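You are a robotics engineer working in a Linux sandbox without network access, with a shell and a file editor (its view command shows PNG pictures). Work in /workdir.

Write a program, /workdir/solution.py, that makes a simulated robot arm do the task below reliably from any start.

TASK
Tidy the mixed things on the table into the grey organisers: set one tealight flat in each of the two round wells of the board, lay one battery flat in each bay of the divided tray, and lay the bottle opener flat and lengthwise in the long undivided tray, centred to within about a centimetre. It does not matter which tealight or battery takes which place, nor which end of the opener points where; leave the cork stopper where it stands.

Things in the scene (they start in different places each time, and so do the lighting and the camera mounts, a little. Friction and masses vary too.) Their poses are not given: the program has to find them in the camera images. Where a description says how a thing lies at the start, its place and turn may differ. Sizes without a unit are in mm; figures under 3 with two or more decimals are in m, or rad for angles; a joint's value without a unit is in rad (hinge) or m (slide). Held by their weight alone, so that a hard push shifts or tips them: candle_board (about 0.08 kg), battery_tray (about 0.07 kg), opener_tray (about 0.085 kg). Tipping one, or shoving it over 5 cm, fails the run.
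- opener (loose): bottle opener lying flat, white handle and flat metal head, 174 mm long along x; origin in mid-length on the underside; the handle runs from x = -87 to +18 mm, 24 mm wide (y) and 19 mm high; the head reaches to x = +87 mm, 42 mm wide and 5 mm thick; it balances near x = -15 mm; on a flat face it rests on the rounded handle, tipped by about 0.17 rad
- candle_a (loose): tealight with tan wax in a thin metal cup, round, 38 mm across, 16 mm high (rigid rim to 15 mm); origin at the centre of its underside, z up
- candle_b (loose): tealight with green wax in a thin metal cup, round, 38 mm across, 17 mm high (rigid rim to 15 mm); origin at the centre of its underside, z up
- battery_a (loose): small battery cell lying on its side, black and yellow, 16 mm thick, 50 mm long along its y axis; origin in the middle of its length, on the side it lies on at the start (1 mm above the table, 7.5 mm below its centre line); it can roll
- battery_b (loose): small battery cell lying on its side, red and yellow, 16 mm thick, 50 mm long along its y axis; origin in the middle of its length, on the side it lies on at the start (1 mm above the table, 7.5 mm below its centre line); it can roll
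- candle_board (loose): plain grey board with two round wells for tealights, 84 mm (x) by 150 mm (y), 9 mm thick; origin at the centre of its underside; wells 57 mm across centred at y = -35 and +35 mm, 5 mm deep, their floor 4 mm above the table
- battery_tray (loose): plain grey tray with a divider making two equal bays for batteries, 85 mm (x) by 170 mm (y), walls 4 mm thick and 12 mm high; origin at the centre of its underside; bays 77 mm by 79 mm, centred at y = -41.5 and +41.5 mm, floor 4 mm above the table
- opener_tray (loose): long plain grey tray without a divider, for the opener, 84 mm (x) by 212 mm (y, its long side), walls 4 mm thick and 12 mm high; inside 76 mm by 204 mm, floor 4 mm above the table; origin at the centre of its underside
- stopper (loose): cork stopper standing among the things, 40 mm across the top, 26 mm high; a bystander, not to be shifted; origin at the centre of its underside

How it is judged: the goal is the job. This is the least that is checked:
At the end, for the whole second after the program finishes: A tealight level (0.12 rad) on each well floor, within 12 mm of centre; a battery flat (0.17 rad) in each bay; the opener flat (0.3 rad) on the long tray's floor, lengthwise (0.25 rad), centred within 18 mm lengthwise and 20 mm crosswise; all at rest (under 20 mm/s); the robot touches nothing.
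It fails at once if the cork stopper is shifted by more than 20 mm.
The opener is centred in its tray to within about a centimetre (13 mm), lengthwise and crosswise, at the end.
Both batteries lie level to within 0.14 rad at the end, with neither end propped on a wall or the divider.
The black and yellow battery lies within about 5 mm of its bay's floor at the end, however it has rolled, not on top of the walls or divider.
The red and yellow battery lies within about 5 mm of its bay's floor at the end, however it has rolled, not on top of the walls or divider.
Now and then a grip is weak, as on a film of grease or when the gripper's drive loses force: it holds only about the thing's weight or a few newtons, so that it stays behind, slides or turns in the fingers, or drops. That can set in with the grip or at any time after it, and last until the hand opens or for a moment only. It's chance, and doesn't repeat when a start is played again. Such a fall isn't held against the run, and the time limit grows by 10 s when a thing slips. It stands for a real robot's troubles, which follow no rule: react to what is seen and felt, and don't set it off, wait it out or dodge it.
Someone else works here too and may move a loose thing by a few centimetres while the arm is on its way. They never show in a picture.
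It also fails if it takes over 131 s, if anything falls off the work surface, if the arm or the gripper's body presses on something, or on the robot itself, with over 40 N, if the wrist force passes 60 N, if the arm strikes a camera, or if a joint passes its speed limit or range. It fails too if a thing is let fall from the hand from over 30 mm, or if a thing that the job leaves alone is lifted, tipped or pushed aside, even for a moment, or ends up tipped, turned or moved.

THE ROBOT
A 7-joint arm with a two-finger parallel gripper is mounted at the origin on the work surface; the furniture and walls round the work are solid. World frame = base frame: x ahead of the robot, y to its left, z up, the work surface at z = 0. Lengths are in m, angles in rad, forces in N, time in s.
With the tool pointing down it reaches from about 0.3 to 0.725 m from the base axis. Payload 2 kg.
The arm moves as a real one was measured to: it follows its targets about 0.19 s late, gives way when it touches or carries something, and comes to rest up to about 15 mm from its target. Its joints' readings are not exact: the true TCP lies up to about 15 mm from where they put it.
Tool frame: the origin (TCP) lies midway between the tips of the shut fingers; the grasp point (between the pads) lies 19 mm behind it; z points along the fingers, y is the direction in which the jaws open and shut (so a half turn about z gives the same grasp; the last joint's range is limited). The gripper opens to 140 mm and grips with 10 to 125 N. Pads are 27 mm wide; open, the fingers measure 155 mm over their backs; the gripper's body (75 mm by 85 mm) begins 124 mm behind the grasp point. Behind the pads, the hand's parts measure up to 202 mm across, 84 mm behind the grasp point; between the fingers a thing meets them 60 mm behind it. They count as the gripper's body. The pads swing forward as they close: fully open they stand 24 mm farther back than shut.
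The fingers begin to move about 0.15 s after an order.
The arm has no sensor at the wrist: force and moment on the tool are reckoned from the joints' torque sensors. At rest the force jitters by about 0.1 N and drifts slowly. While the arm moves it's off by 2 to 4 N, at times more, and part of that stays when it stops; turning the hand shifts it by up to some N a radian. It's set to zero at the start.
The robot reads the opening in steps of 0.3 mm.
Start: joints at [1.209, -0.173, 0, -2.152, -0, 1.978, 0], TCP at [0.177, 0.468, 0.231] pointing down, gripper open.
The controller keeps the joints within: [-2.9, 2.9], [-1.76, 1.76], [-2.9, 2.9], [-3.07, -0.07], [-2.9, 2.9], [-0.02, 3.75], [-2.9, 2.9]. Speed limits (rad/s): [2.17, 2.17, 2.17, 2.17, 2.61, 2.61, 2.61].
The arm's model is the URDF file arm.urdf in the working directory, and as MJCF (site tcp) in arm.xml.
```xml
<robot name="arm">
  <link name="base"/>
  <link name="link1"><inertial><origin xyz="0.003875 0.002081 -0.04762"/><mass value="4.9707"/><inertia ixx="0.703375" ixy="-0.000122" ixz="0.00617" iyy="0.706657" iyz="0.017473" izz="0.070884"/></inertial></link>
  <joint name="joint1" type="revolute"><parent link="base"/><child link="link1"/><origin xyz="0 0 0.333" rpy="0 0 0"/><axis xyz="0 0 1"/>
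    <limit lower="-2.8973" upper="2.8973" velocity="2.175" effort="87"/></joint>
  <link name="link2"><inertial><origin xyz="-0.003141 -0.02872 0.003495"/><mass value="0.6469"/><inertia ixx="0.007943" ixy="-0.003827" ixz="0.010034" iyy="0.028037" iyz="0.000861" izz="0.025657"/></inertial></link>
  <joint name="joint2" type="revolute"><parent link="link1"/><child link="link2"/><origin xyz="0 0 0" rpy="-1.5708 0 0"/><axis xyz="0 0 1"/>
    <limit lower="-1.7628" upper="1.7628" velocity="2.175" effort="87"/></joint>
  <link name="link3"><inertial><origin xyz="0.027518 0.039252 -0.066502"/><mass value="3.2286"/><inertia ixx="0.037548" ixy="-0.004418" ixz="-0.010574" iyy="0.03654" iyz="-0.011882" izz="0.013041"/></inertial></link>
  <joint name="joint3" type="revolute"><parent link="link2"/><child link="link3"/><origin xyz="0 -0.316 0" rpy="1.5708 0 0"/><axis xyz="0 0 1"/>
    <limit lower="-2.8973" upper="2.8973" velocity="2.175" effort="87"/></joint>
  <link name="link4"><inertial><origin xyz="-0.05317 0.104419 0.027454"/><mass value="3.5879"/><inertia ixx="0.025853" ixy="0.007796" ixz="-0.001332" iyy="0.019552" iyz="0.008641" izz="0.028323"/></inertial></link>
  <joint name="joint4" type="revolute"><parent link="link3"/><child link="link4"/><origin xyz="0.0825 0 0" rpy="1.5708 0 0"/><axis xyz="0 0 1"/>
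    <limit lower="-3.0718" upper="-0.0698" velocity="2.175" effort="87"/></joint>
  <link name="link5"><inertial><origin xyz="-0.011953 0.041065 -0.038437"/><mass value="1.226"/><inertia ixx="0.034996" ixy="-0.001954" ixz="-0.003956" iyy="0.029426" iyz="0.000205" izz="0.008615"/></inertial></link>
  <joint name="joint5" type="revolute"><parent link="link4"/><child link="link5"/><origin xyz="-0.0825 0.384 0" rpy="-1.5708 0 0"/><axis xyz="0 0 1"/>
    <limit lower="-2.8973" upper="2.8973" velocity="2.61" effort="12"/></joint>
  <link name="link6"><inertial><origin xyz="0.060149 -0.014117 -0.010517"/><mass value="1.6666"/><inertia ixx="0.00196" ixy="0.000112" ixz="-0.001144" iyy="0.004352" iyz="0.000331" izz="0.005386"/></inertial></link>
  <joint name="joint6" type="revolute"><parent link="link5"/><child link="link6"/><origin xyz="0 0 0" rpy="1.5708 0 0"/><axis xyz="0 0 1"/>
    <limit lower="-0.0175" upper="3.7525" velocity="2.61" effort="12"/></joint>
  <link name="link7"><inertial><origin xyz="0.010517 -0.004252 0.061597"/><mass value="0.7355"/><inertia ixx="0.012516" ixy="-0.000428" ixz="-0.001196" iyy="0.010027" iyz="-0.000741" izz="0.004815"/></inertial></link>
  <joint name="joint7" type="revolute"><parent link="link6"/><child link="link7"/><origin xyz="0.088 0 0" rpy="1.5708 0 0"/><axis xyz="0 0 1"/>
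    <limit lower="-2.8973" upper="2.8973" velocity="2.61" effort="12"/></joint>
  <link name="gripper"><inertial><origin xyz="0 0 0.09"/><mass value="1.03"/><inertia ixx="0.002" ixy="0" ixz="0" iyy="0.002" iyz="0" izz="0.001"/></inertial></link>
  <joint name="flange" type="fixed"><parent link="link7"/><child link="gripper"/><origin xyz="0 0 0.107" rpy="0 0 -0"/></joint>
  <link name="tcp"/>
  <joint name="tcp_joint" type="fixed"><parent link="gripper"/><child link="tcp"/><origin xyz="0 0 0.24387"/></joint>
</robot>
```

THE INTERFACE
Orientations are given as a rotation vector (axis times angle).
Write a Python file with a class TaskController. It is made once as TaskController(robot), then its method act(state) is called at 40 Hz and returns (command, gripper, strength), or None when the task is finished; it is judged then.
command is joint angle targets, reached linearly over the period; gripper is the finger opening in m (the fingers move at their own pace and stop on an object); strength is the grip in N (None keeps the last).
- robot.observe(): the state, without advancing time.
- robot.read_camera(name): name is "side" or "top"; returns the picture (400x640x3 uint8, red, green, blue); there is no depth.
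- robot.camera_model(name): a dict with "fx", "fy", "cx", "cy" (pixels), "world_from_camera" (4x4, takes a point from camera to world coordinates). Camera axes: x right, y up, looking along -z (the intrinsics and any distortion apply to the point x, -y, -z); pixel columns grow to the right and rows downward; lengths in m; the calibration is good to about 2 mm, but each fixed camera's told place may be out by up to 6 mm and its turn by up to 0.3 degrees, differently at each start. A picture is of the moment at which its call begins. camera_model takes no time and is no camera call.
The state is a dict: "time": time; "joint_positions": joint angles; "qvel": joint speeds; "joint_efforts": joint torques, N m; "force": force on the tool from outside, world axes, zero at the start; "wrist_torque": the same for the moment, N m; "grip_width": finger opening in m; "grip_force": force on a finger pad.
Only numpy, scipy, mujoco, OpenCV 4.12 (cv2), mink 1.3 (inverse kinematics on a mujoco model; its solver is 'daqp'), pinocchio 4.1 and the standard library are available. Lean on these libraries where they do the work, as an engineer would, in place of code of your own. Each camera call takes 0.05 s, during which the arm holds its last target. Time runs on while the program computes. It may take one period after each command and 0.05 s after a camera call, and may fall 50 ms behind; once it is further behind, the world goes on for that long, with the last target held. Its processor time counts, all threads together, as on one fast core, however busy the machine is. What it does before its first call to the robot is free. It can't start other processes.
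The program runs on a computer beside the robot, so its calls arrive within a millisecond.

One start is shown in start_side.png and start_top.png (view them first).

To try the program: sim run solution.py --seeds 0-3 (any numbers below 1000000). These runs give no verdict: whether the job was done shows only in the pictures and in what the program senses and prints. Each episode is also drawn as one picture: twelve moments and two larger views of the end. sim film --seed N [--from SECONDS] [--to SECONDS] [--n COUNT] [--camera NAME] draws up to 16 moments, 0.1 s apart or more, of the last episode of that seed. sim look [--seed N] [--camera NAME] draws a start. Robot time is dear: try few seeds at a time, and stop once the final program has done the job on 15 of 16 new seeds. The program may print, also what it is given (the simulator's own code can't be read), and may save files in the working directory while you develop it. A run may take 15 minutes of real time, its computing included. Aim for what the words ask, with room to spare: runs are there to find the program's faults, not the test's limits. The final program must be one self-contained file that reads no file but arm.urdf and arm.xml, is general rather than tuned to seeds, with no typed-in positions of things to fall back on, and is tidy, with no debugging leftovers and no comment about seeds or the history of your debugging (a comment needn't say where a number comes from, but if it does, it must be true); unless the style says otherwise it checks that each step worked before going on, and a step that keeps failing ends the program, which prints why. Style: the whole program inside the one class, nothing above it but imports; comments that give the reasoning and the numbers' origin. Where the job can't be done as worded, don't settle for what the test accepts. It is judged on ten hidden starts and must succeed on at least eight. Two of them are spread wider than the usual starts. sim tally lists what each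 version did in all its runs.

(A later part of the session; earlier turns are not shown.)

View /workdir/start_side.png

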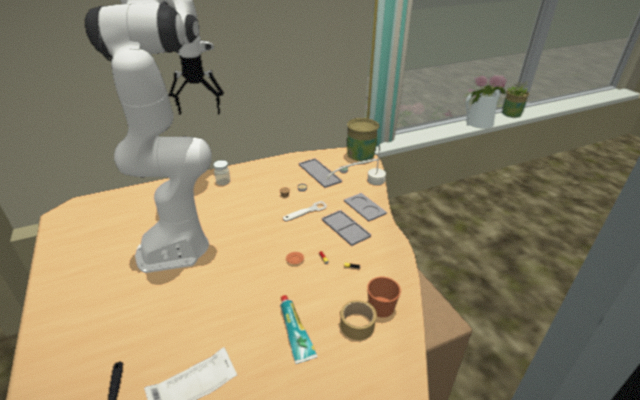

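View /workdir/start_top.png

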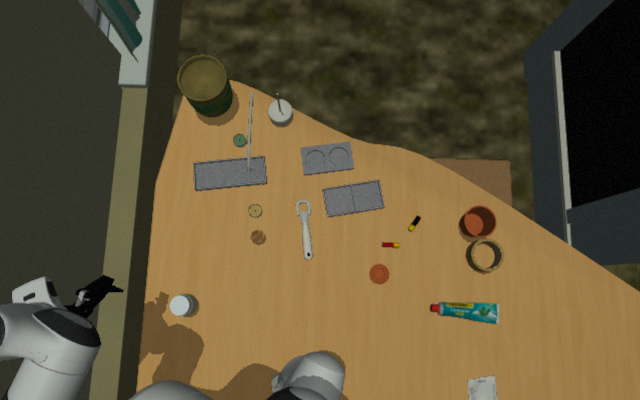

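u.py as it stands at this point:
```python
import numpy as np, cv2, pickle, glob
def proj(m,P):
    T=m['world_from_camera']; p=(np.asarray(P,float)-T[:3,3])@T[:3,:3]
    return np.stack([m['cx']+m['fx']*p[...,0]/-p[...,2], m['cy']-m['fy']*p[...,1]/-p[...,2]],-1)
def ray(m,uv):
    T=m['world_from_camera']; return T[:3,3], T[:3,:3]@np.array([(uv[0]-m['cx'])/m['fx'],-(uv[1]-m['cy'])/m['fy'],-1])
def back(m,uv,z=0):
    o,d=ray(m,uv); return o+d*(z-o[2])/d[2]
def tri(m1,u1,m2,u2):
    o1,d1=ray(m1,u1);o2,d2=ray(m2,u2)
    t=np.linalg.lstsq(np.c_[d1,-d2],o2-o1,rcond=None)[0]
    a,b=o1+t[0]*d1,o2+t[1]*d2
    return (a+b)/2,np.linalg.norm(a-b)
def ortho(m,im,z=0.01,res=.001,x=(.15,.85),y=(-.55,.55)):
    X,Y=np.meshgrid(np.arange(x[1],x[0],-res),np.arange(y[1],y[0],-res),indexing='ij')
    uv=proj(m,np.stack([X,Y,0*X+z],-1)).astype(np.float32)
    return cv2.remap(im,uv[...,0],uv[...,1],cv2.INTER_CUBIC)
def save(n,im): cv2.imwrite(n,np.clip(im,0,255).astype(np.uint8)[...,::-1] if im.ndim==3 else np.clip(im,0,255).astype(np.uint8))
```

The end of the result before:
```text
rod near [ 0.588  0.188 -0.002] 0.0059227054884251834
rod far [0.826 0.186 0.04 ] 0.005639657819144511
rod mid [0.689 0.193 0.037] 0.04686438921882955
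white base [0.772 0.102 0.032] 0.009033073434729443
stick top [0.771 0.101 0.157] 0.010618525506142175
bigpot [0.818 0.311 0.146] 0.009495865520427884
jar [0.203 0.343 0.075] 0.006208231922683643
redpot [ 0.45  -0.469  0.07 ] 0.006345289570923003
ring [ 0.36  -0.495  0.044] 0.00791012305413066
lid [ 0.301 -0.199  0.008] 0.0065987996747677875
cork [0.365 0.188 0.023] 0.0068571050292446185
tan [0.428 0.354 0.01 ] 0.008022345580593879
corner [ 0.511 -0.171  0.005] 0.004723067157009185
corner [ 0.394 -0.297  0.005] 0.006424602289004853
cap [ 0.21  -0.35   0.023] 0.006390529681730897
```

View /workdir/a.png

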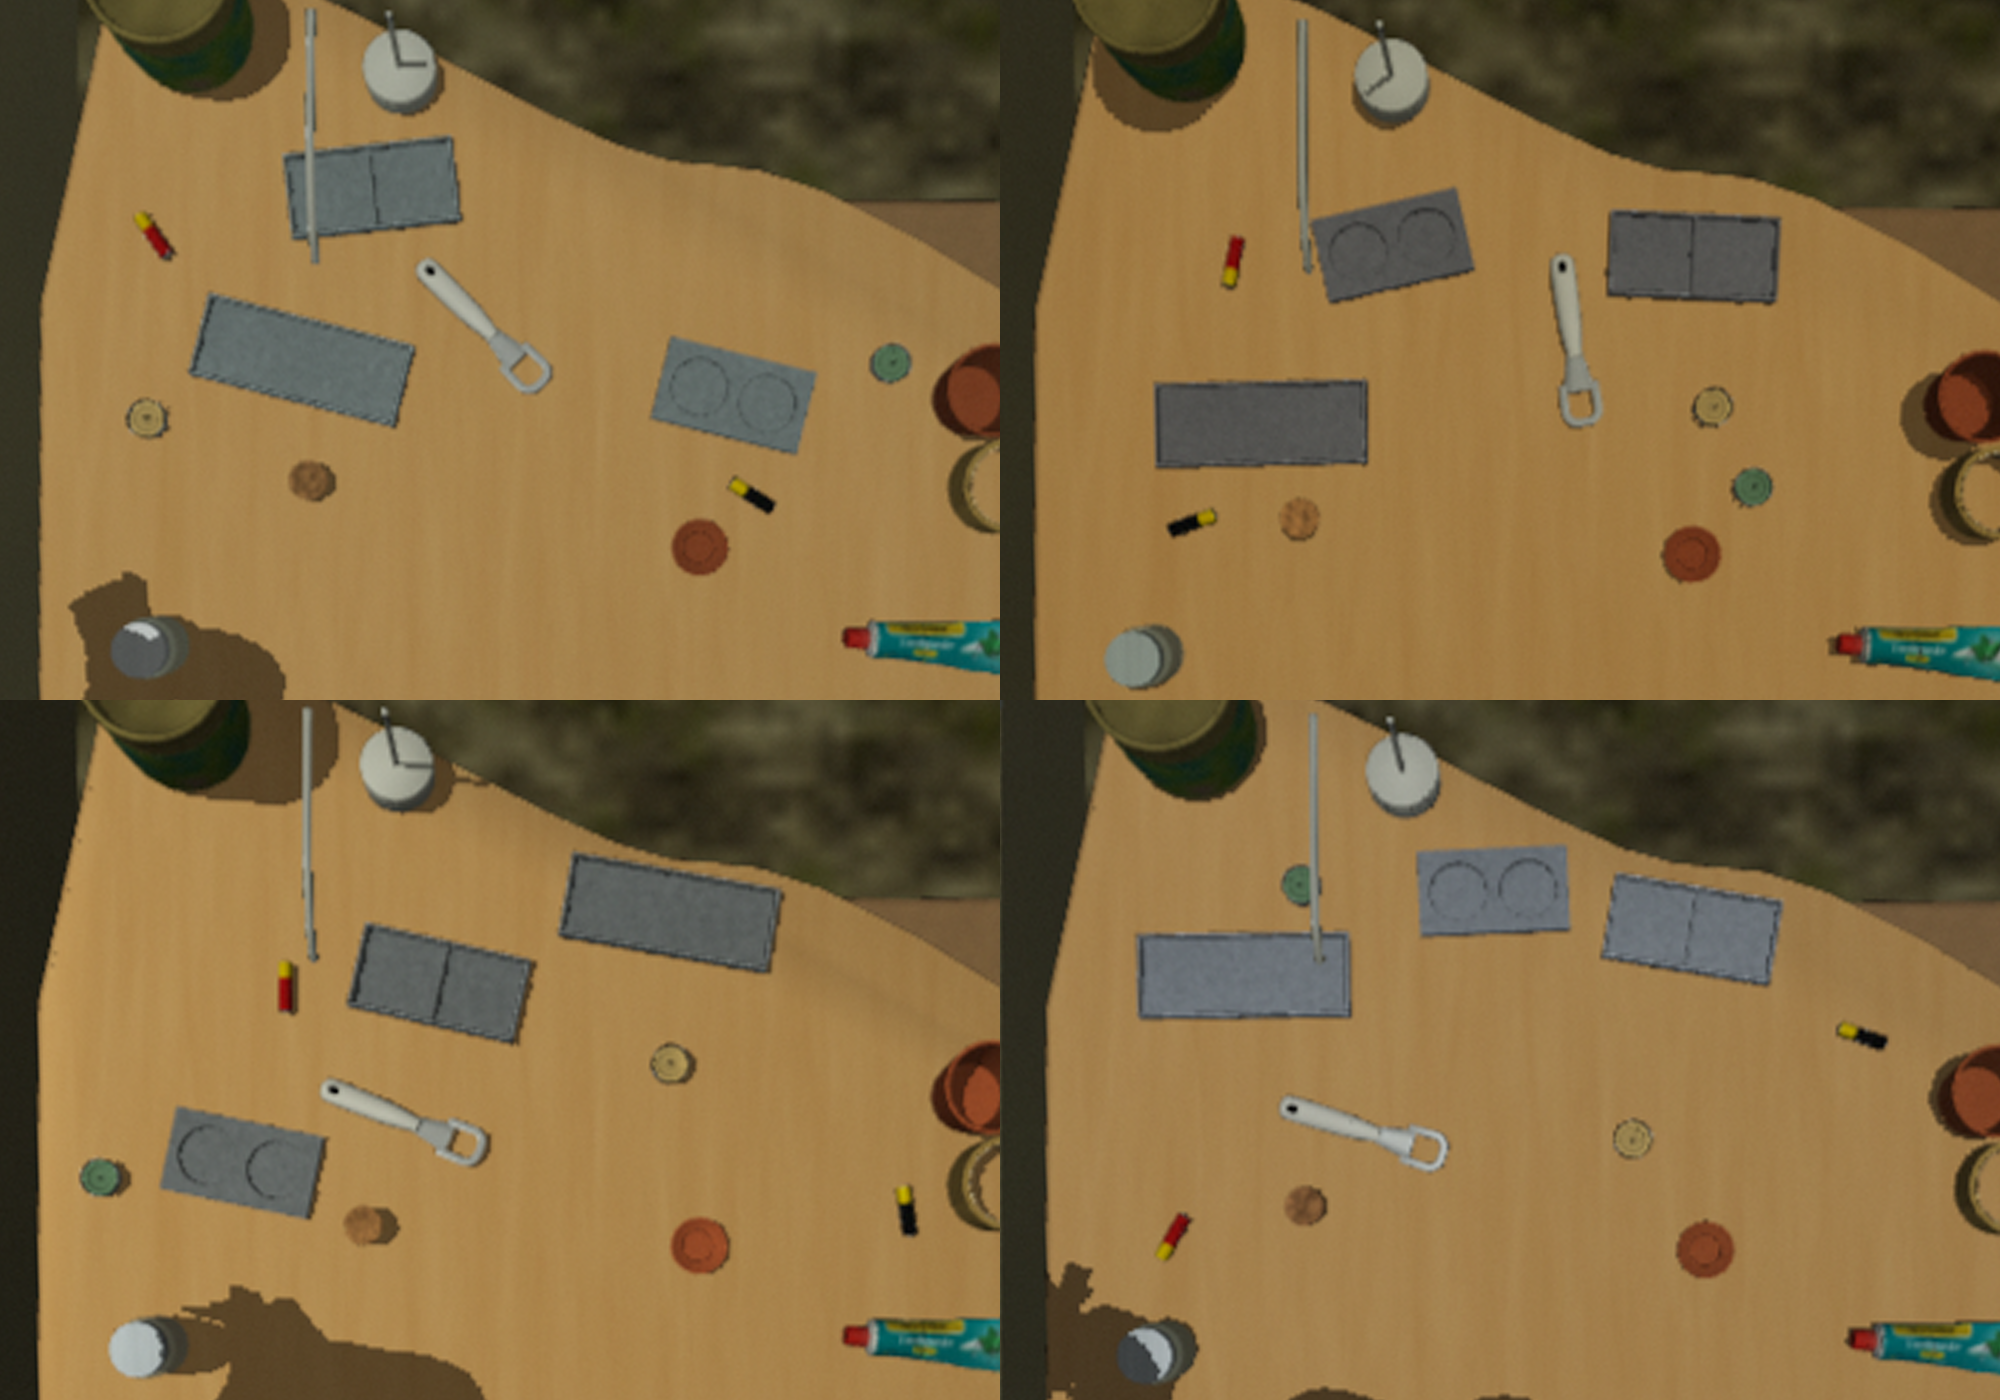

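```bash
cd /workdir; cat > probe1.py <<'E'
import numpy as np, pickle, mujoco, mink
from scipy.spatial.transform import Rotation as Rot, Slerp
class TaskController:
    def __init__(s, robot):
        s.r=robot
        s.m=mujoco.MjModel.from_xml_path('arm.xml'); s.d=mujoco.MjData(s.m)
        s.cfg=mink.Configuration(s.m)
        s.task=mink.FrameTask('tcp','site',1.,.5)
        s.post=mink.PostureTask(s.m,[0,0,.05,0,0,0,0]); s.post.set_target(np.zeros(7))
        s.g=s.run(); s.log=[]; s.pics=[]; s.w=.14; s.tag=''
    def fk(s,q):
        s.d.qpos[:]=q; mujoco.mj_kinematics(s.m,s.d); return s.d.site_xpos[0].copy(), s.d.site_xmat[0].reshape(3,3).copy()
    def ik(s,p,R):
        s.task.set_target(mink.SE3.from_rotation_and_translation(mink.SO3.from_matrix(R),p))
        s.cfg.update(s.q)
        for i in range(3): s.cfg.integrate_inplace(mink.solve_ik(s.cfg,[s.task,s.post],1.,'daqp',1e-6),1.)
        s.q=s.cfg.q.copy()
    def R(s,yaw,tilt=0): return Rot.from_euler('ZYX',[yaw,-tilt,np.pi]).as_matrix()
    def move(s,p,R,T):
        p0,R0=s.fk(s.q); sl=Slerp([0,1],Rot.from_matrix([R0,R])); n=int(T*40)
        for i in range(1,n+1):
            u=i/n; u=min(1,u**3*(10-15*u+6*u*u))
            s.ik(p0+u*(np.array(p)-p0),sl(u).as_matrix()); yield
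    def wait(s,T):
        for i in range(int(T*40)): yield
    def pic(s):
        s.pics.append(dict(st=s.r.observe(),top=s.r.read_camera('top'),side=s.r.read_camera('side'),tag=s.tag))
    def touch(s):
        p,R=s.fk(s.q); f0=s.st['force'][2]; s.tag='touch'
        while s.st['force'][2]-f0<9 and p[2]>-.04:
            p[2]-=.03/40; s.ik(p,R); yield
        s.tag='hold'
        yield from s.wait(.5); s.pic(); s.tag=''
    def run(s):
        s.q=s.st['joint_positions'].copy(); s.pic()
        s.w=0
        yield from s.move([.42,.3,.1],s.R(.6,.6),2); yield from s.wait(.8); s.pic()
        yield from s.move([.45,-.1,.06],s.R(-.2,.6),2); yield from s.wait(.8); s.pic()
        s.w=.07;yield from s.wait(1); s.pic()
        yield from s.move([.37,-.03,.04],s.R(1.57),2); yield from s.wait(.8); s.pic()
        for w in (.14,.1,.04,.02,0):
            s.w=w;yield from s.wait(1.2); s.pic()
        yield from s.touch()
        yield from s.move([.37,-.03,.04],s.R(1.57),.7); s.w=.07; yield from s.wait(1)
        yield from s.touch()
        for x,y,yaw in [(.58,-.12,1.),(.33,-.33,0),(.33,.3,1.2),(.53,.38,1.57)]:
            p,R=s.fk(s.q); p[2]=.1
            yield from s.move(p,R,.8)
            yield from s.move([x,y,.1],s.R(yaw),1.6);yield from s.wait(.6); s.pic()
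            yield from s.move([x,y,.03],s.R(yaw),.7);yield from s.wait(.6); s.pic()
            yield from s.touch()
        pickle.dump(dict(log=s.log,pics=s.pics,top_m=s.r.camera_model('top'),side_m=s.r.camera_model('side')),open('data/p1.pkl','wb'))
    def act(s, st):
        s.st=st
        try: next(s.g)
        except StopIteration: return None
        s.log.append((st,s.q.copy(),s.w,s.tag))
        return s.q,s.w,20
E
time sim run probe1.py --seeds 0; python3 -c "import matplotlib; print(matplotlib.__version__)"
```

```text
seed 0: ran (48.79 s, 0.12 s of it while the program computed)
  peaks (forces smoothed over 0.04 s; joint_speed as a share of its limit): {'wrist_N': 16.4, 'joint_speed': 1.0}
seed 0 drawn, picture: /workdir/pics/film_5_0.png
1 run

real	1m13.113s
user	0m0.028s
sys	0m0.007s
Traceback (most recent call last):
  File "<string>", line 1, in <module>
    import matplotlib; print(matplotlib.__version__)
    ^^^^^^^^^^^^^^^^^
ModuleNotFoundError: No module named 'matplotlib'
```

View /workdir/pics/film_5_0.png

```bash
cd /workdir; cat >> u.py <<'E'
import mujoco
np.set_printoptions(precision=4,suppress=True,linewidth=200)
M=mujoco.MjModel.from_xml_path('arm.xml');D=mujoco.MjData(M)
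def fk(q):
    D.qpos[:]=q; mujoco.mj_kinematics(M,D); return D.site_xpos[0].copy(), D.site_xmat[0].reshape(3,3).copy()
def plot(t,panels,name='a.png',W=1800,H=260):
    out=[];cols=[(220,0,0),(0,150,0),(0,0,220),(200,140,0),(160,0,160),(0,160,160),(0,0,0)]
    t=np.array(t)
    for lab,Y in panels:
        Y=np.array(Y,float).reshape(len(t),-1); im=np.full((H,W,3),255,np.uint8)
        lo,hi=Y.min(),Y.max()+1e-9
        X=60+(t-t[0])/(t[-1]-t[0])*(W-70)
        for v in np.linspace(lo,hi,5):
            y=int(H-15-(v-lo)/(hi-lo)*(H-30)); cv2.line(im,(60,y),(W,y),(225,)*3); cv2.putText(im,'%.3g'%v,(0,y+4),0,.4,(0,0,0))
        for v in np.arange(np.ceil(t[0]),t[-1],max(1,int((t[-1]-t[0])/30))):
            x=int(np.interp(v,t,X)); cv2.line(im,(x,0),(x,H),(225,)*3); cv2.putText(im,'%d'%v,(x,H-2),0,.4,(0,0,0))
        for k in range(Y.shape[1]):
            cv2.polylines(im,[np.c_[X,H-15-(Y[:,k]-lo)/(hi-lo)*(H-30)].astype(np.int32)],False,cols[k%7],1,cv2.LINE_AA)
        cv2.putText(im,lab,(70,14),0,.5,(0,0,0)); out.append(im)
    save(name,np.vstack(out))
E
python3 -c "
from u import *
d=pickle.load(open('data/p1.pkl','rb'));L=d['log']
t=np.array([l[0]['time'] for l in L]);q=np.array([l[0]['joint_positions'] for l in L]);qc=np.array([l[1] for l in L])
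p=np.array([fk(a)[0] for a in q]);pc=np.array([fk(a)[0] for a in qc])
pd=np.array([np.interp(t-.19,t,pc[:,k]) for k in range(3)]).T
qd=np.array([np.interp(t-.19,t,qc[:,k]) for k in range(7)]).T
plot(t,[('p',p),('p-pdelayed mm',(p-pd)*1e3),('q-qd',np.clip(q-qd,-.04,.04)),('F',[l[0]['force'] for l in L]),('w',[(l[0]['grip_width'],l[2]) for l in L]),('qv',[l[0]['qvel'] for l in L])])
rows=[]
for c in ('top','side'):
  r=[]
  for k in d['pics']:
    P,R=fk(k['st']['joint_positions']);uv=proj(d[c+'_m'],P)
    if c=='top':print(k['st']['time'],k['tag'],P,k['st']['grip_width'],k['st']['force'])
    im=cv2.resize(cv2.getRectSubPix(k[c],(80,80),(uv[0],uv[1]-(15 if c=='side' else 0))),None,fx=4,fy=4,interpolation=cv2.INTER_CUBIC)
    cv2.circle(im,(160,160+(60 if c=='side' else 0)),2,(255,0,0),-1);r.append(im)
  while len(r)%6:r.append(0*r[0])
  save(c+'.png',np.vstack([np.hstack(r[i:i+6]) for i in range(0,len(r),6)]))
"
```

View /workdir/a.png

View /workdir/top.png

View /workdir/side.png

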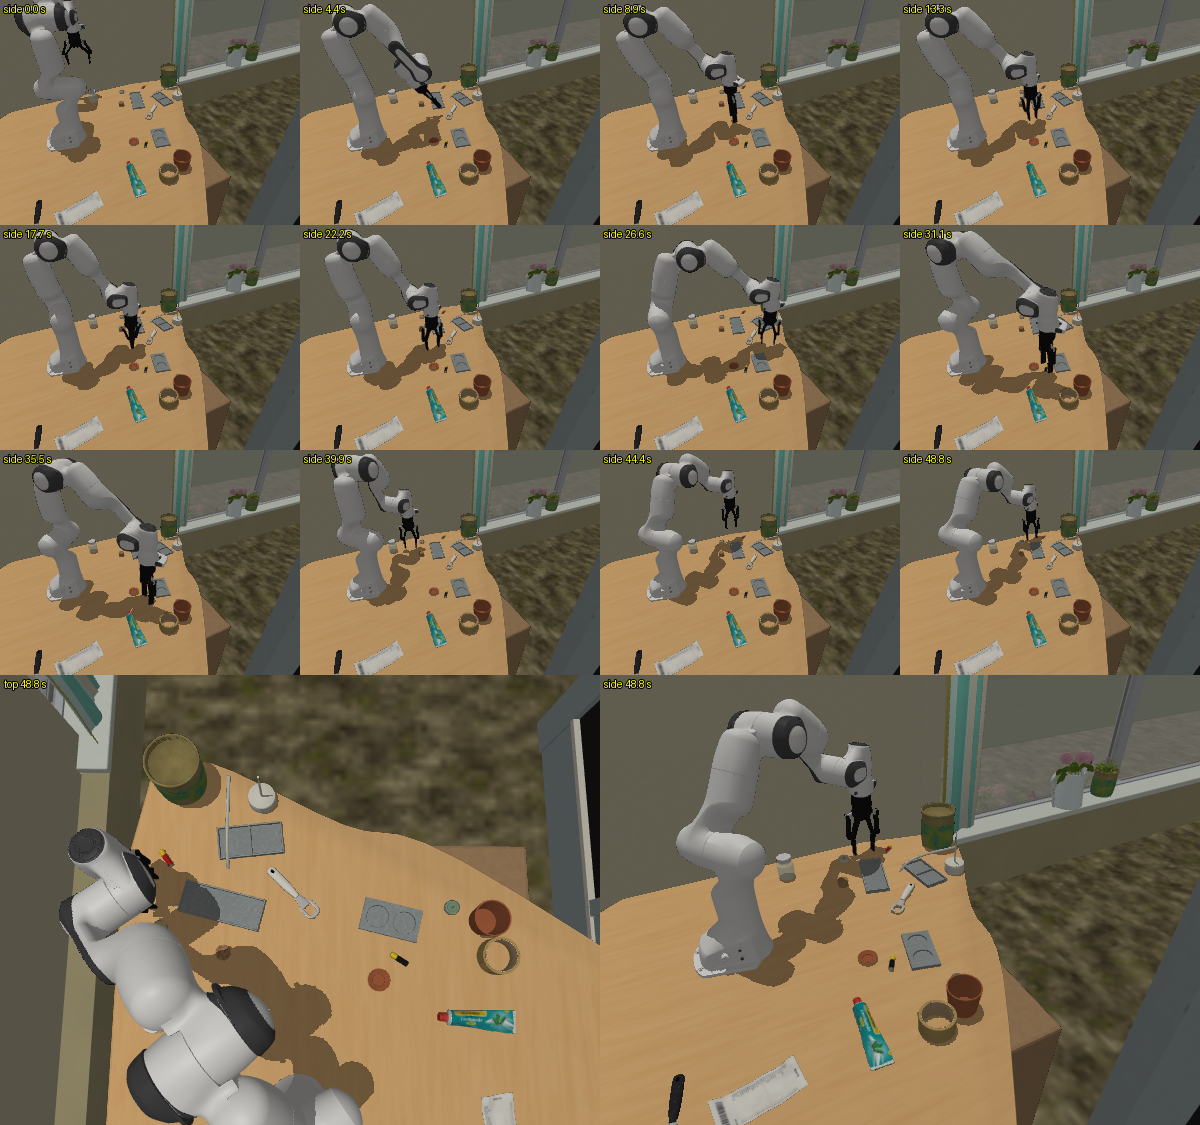

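```text
0.0  [0.177  0.4676 0.2309] 0.13999999999999999 [0. 0. 0.]
2.9  [0.4193 0.2943 0.0965] 0.0 [ 2.803  -1.9368  2.0359]
5.8  [ 0.4459 -0.0921  0.0611] 0.0 [ 1.9658 -4.9973  2.4575]
6.9  [ 0.4459 -0.0921  0.0611] 0.06999999999999999 [ 1.9368 -5.1286  2.6093]
9.8  [ 0.3685 -0.0354  0.0379] 0.06999999999999999 [-1.4904 -0.6534  0.0286]
11.1  [ 0.3685 -0.0354  0.0379] 0.13999999999999999 [-2.4049 -0.7049  0.8514]
12.4  [ 0.3685 -0.0354  0.0379] 0.09996 [-2.3755 -0.3879  0.8271]
13.7  [ 0.3685 -0.0354  0.0379] 0.04004 [-2.2242 -0.4032  0.766 ]
15.0  [ 0.3686 -0.0354  0.0379] 0.01988 [-2.2959 -0.3563  0.6965]
16.3  [ 0.3686 -0.0354  0.0379] 0.0 [-2.3248 -0.4301  0.6101]
18.35 hold [ 0.3657 -0.0344  0.0041] -0.0 [-9.4658  1.5473 11.9936]
22.225 hold [ 0.3677 -0.0345  0.0007] 0.06999999999999999 [-6.2907  1.8001  9.2204]
25.325  [ 0.5783 -0.123   0.0971] 0.06999999999999999 [-0.972   0.5793 -1.4466]
26.725  [ 0.5758 -0.1218  0.0255] 0.06999999999999999 [-1.3368 -0.9919 -1.3704]
28.45 hold [ 0.5771 -0.1219  0.0028] 0.06999999999999999 [-4.7139  1.1201  6.9258]
31.55  [ 0.3274 -0.3334  0.0963] 0.06999999999999999 [ 4.6358 -4.4157 -1.1357]
32.95  [ 0.3244 -0.3296  0.0271] 0.06999999999999999 [ 2.6219 -4.8718  0.049 ]
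34.75 hold [ 0.3261 -0.331   0.0013] 0.06999999999999999 [ 1.8443 -1.6446  8.7309]
37.85  [0.327  0.2942 0.0976] 0.06999999999999999 [-0.7733 -1.1762  0.2053]
39.25  [0.3274 0.2958 0.0273] 0.06999999999999999 [-0.486   1.0338 -0.5119]
41.075 hold [0.3289 0.2976 0.001 ] 0.06999999999999999 [-3.6376  0.5115  9.7609]
44.175  [0.529  0.3784 0.0976] 0.06999999999999999 [-3.0738 -0.1406 -0.7897]
45.575  [0.5272 0.3773 0.0251] 0.06999999999999999 [-3.0847 -0.9536 -1.3393]
47.275 hold [0.5281 0.3779 0.0036] 0.06999999999999999 [-3.2182 -0.3933  4.4027]
```

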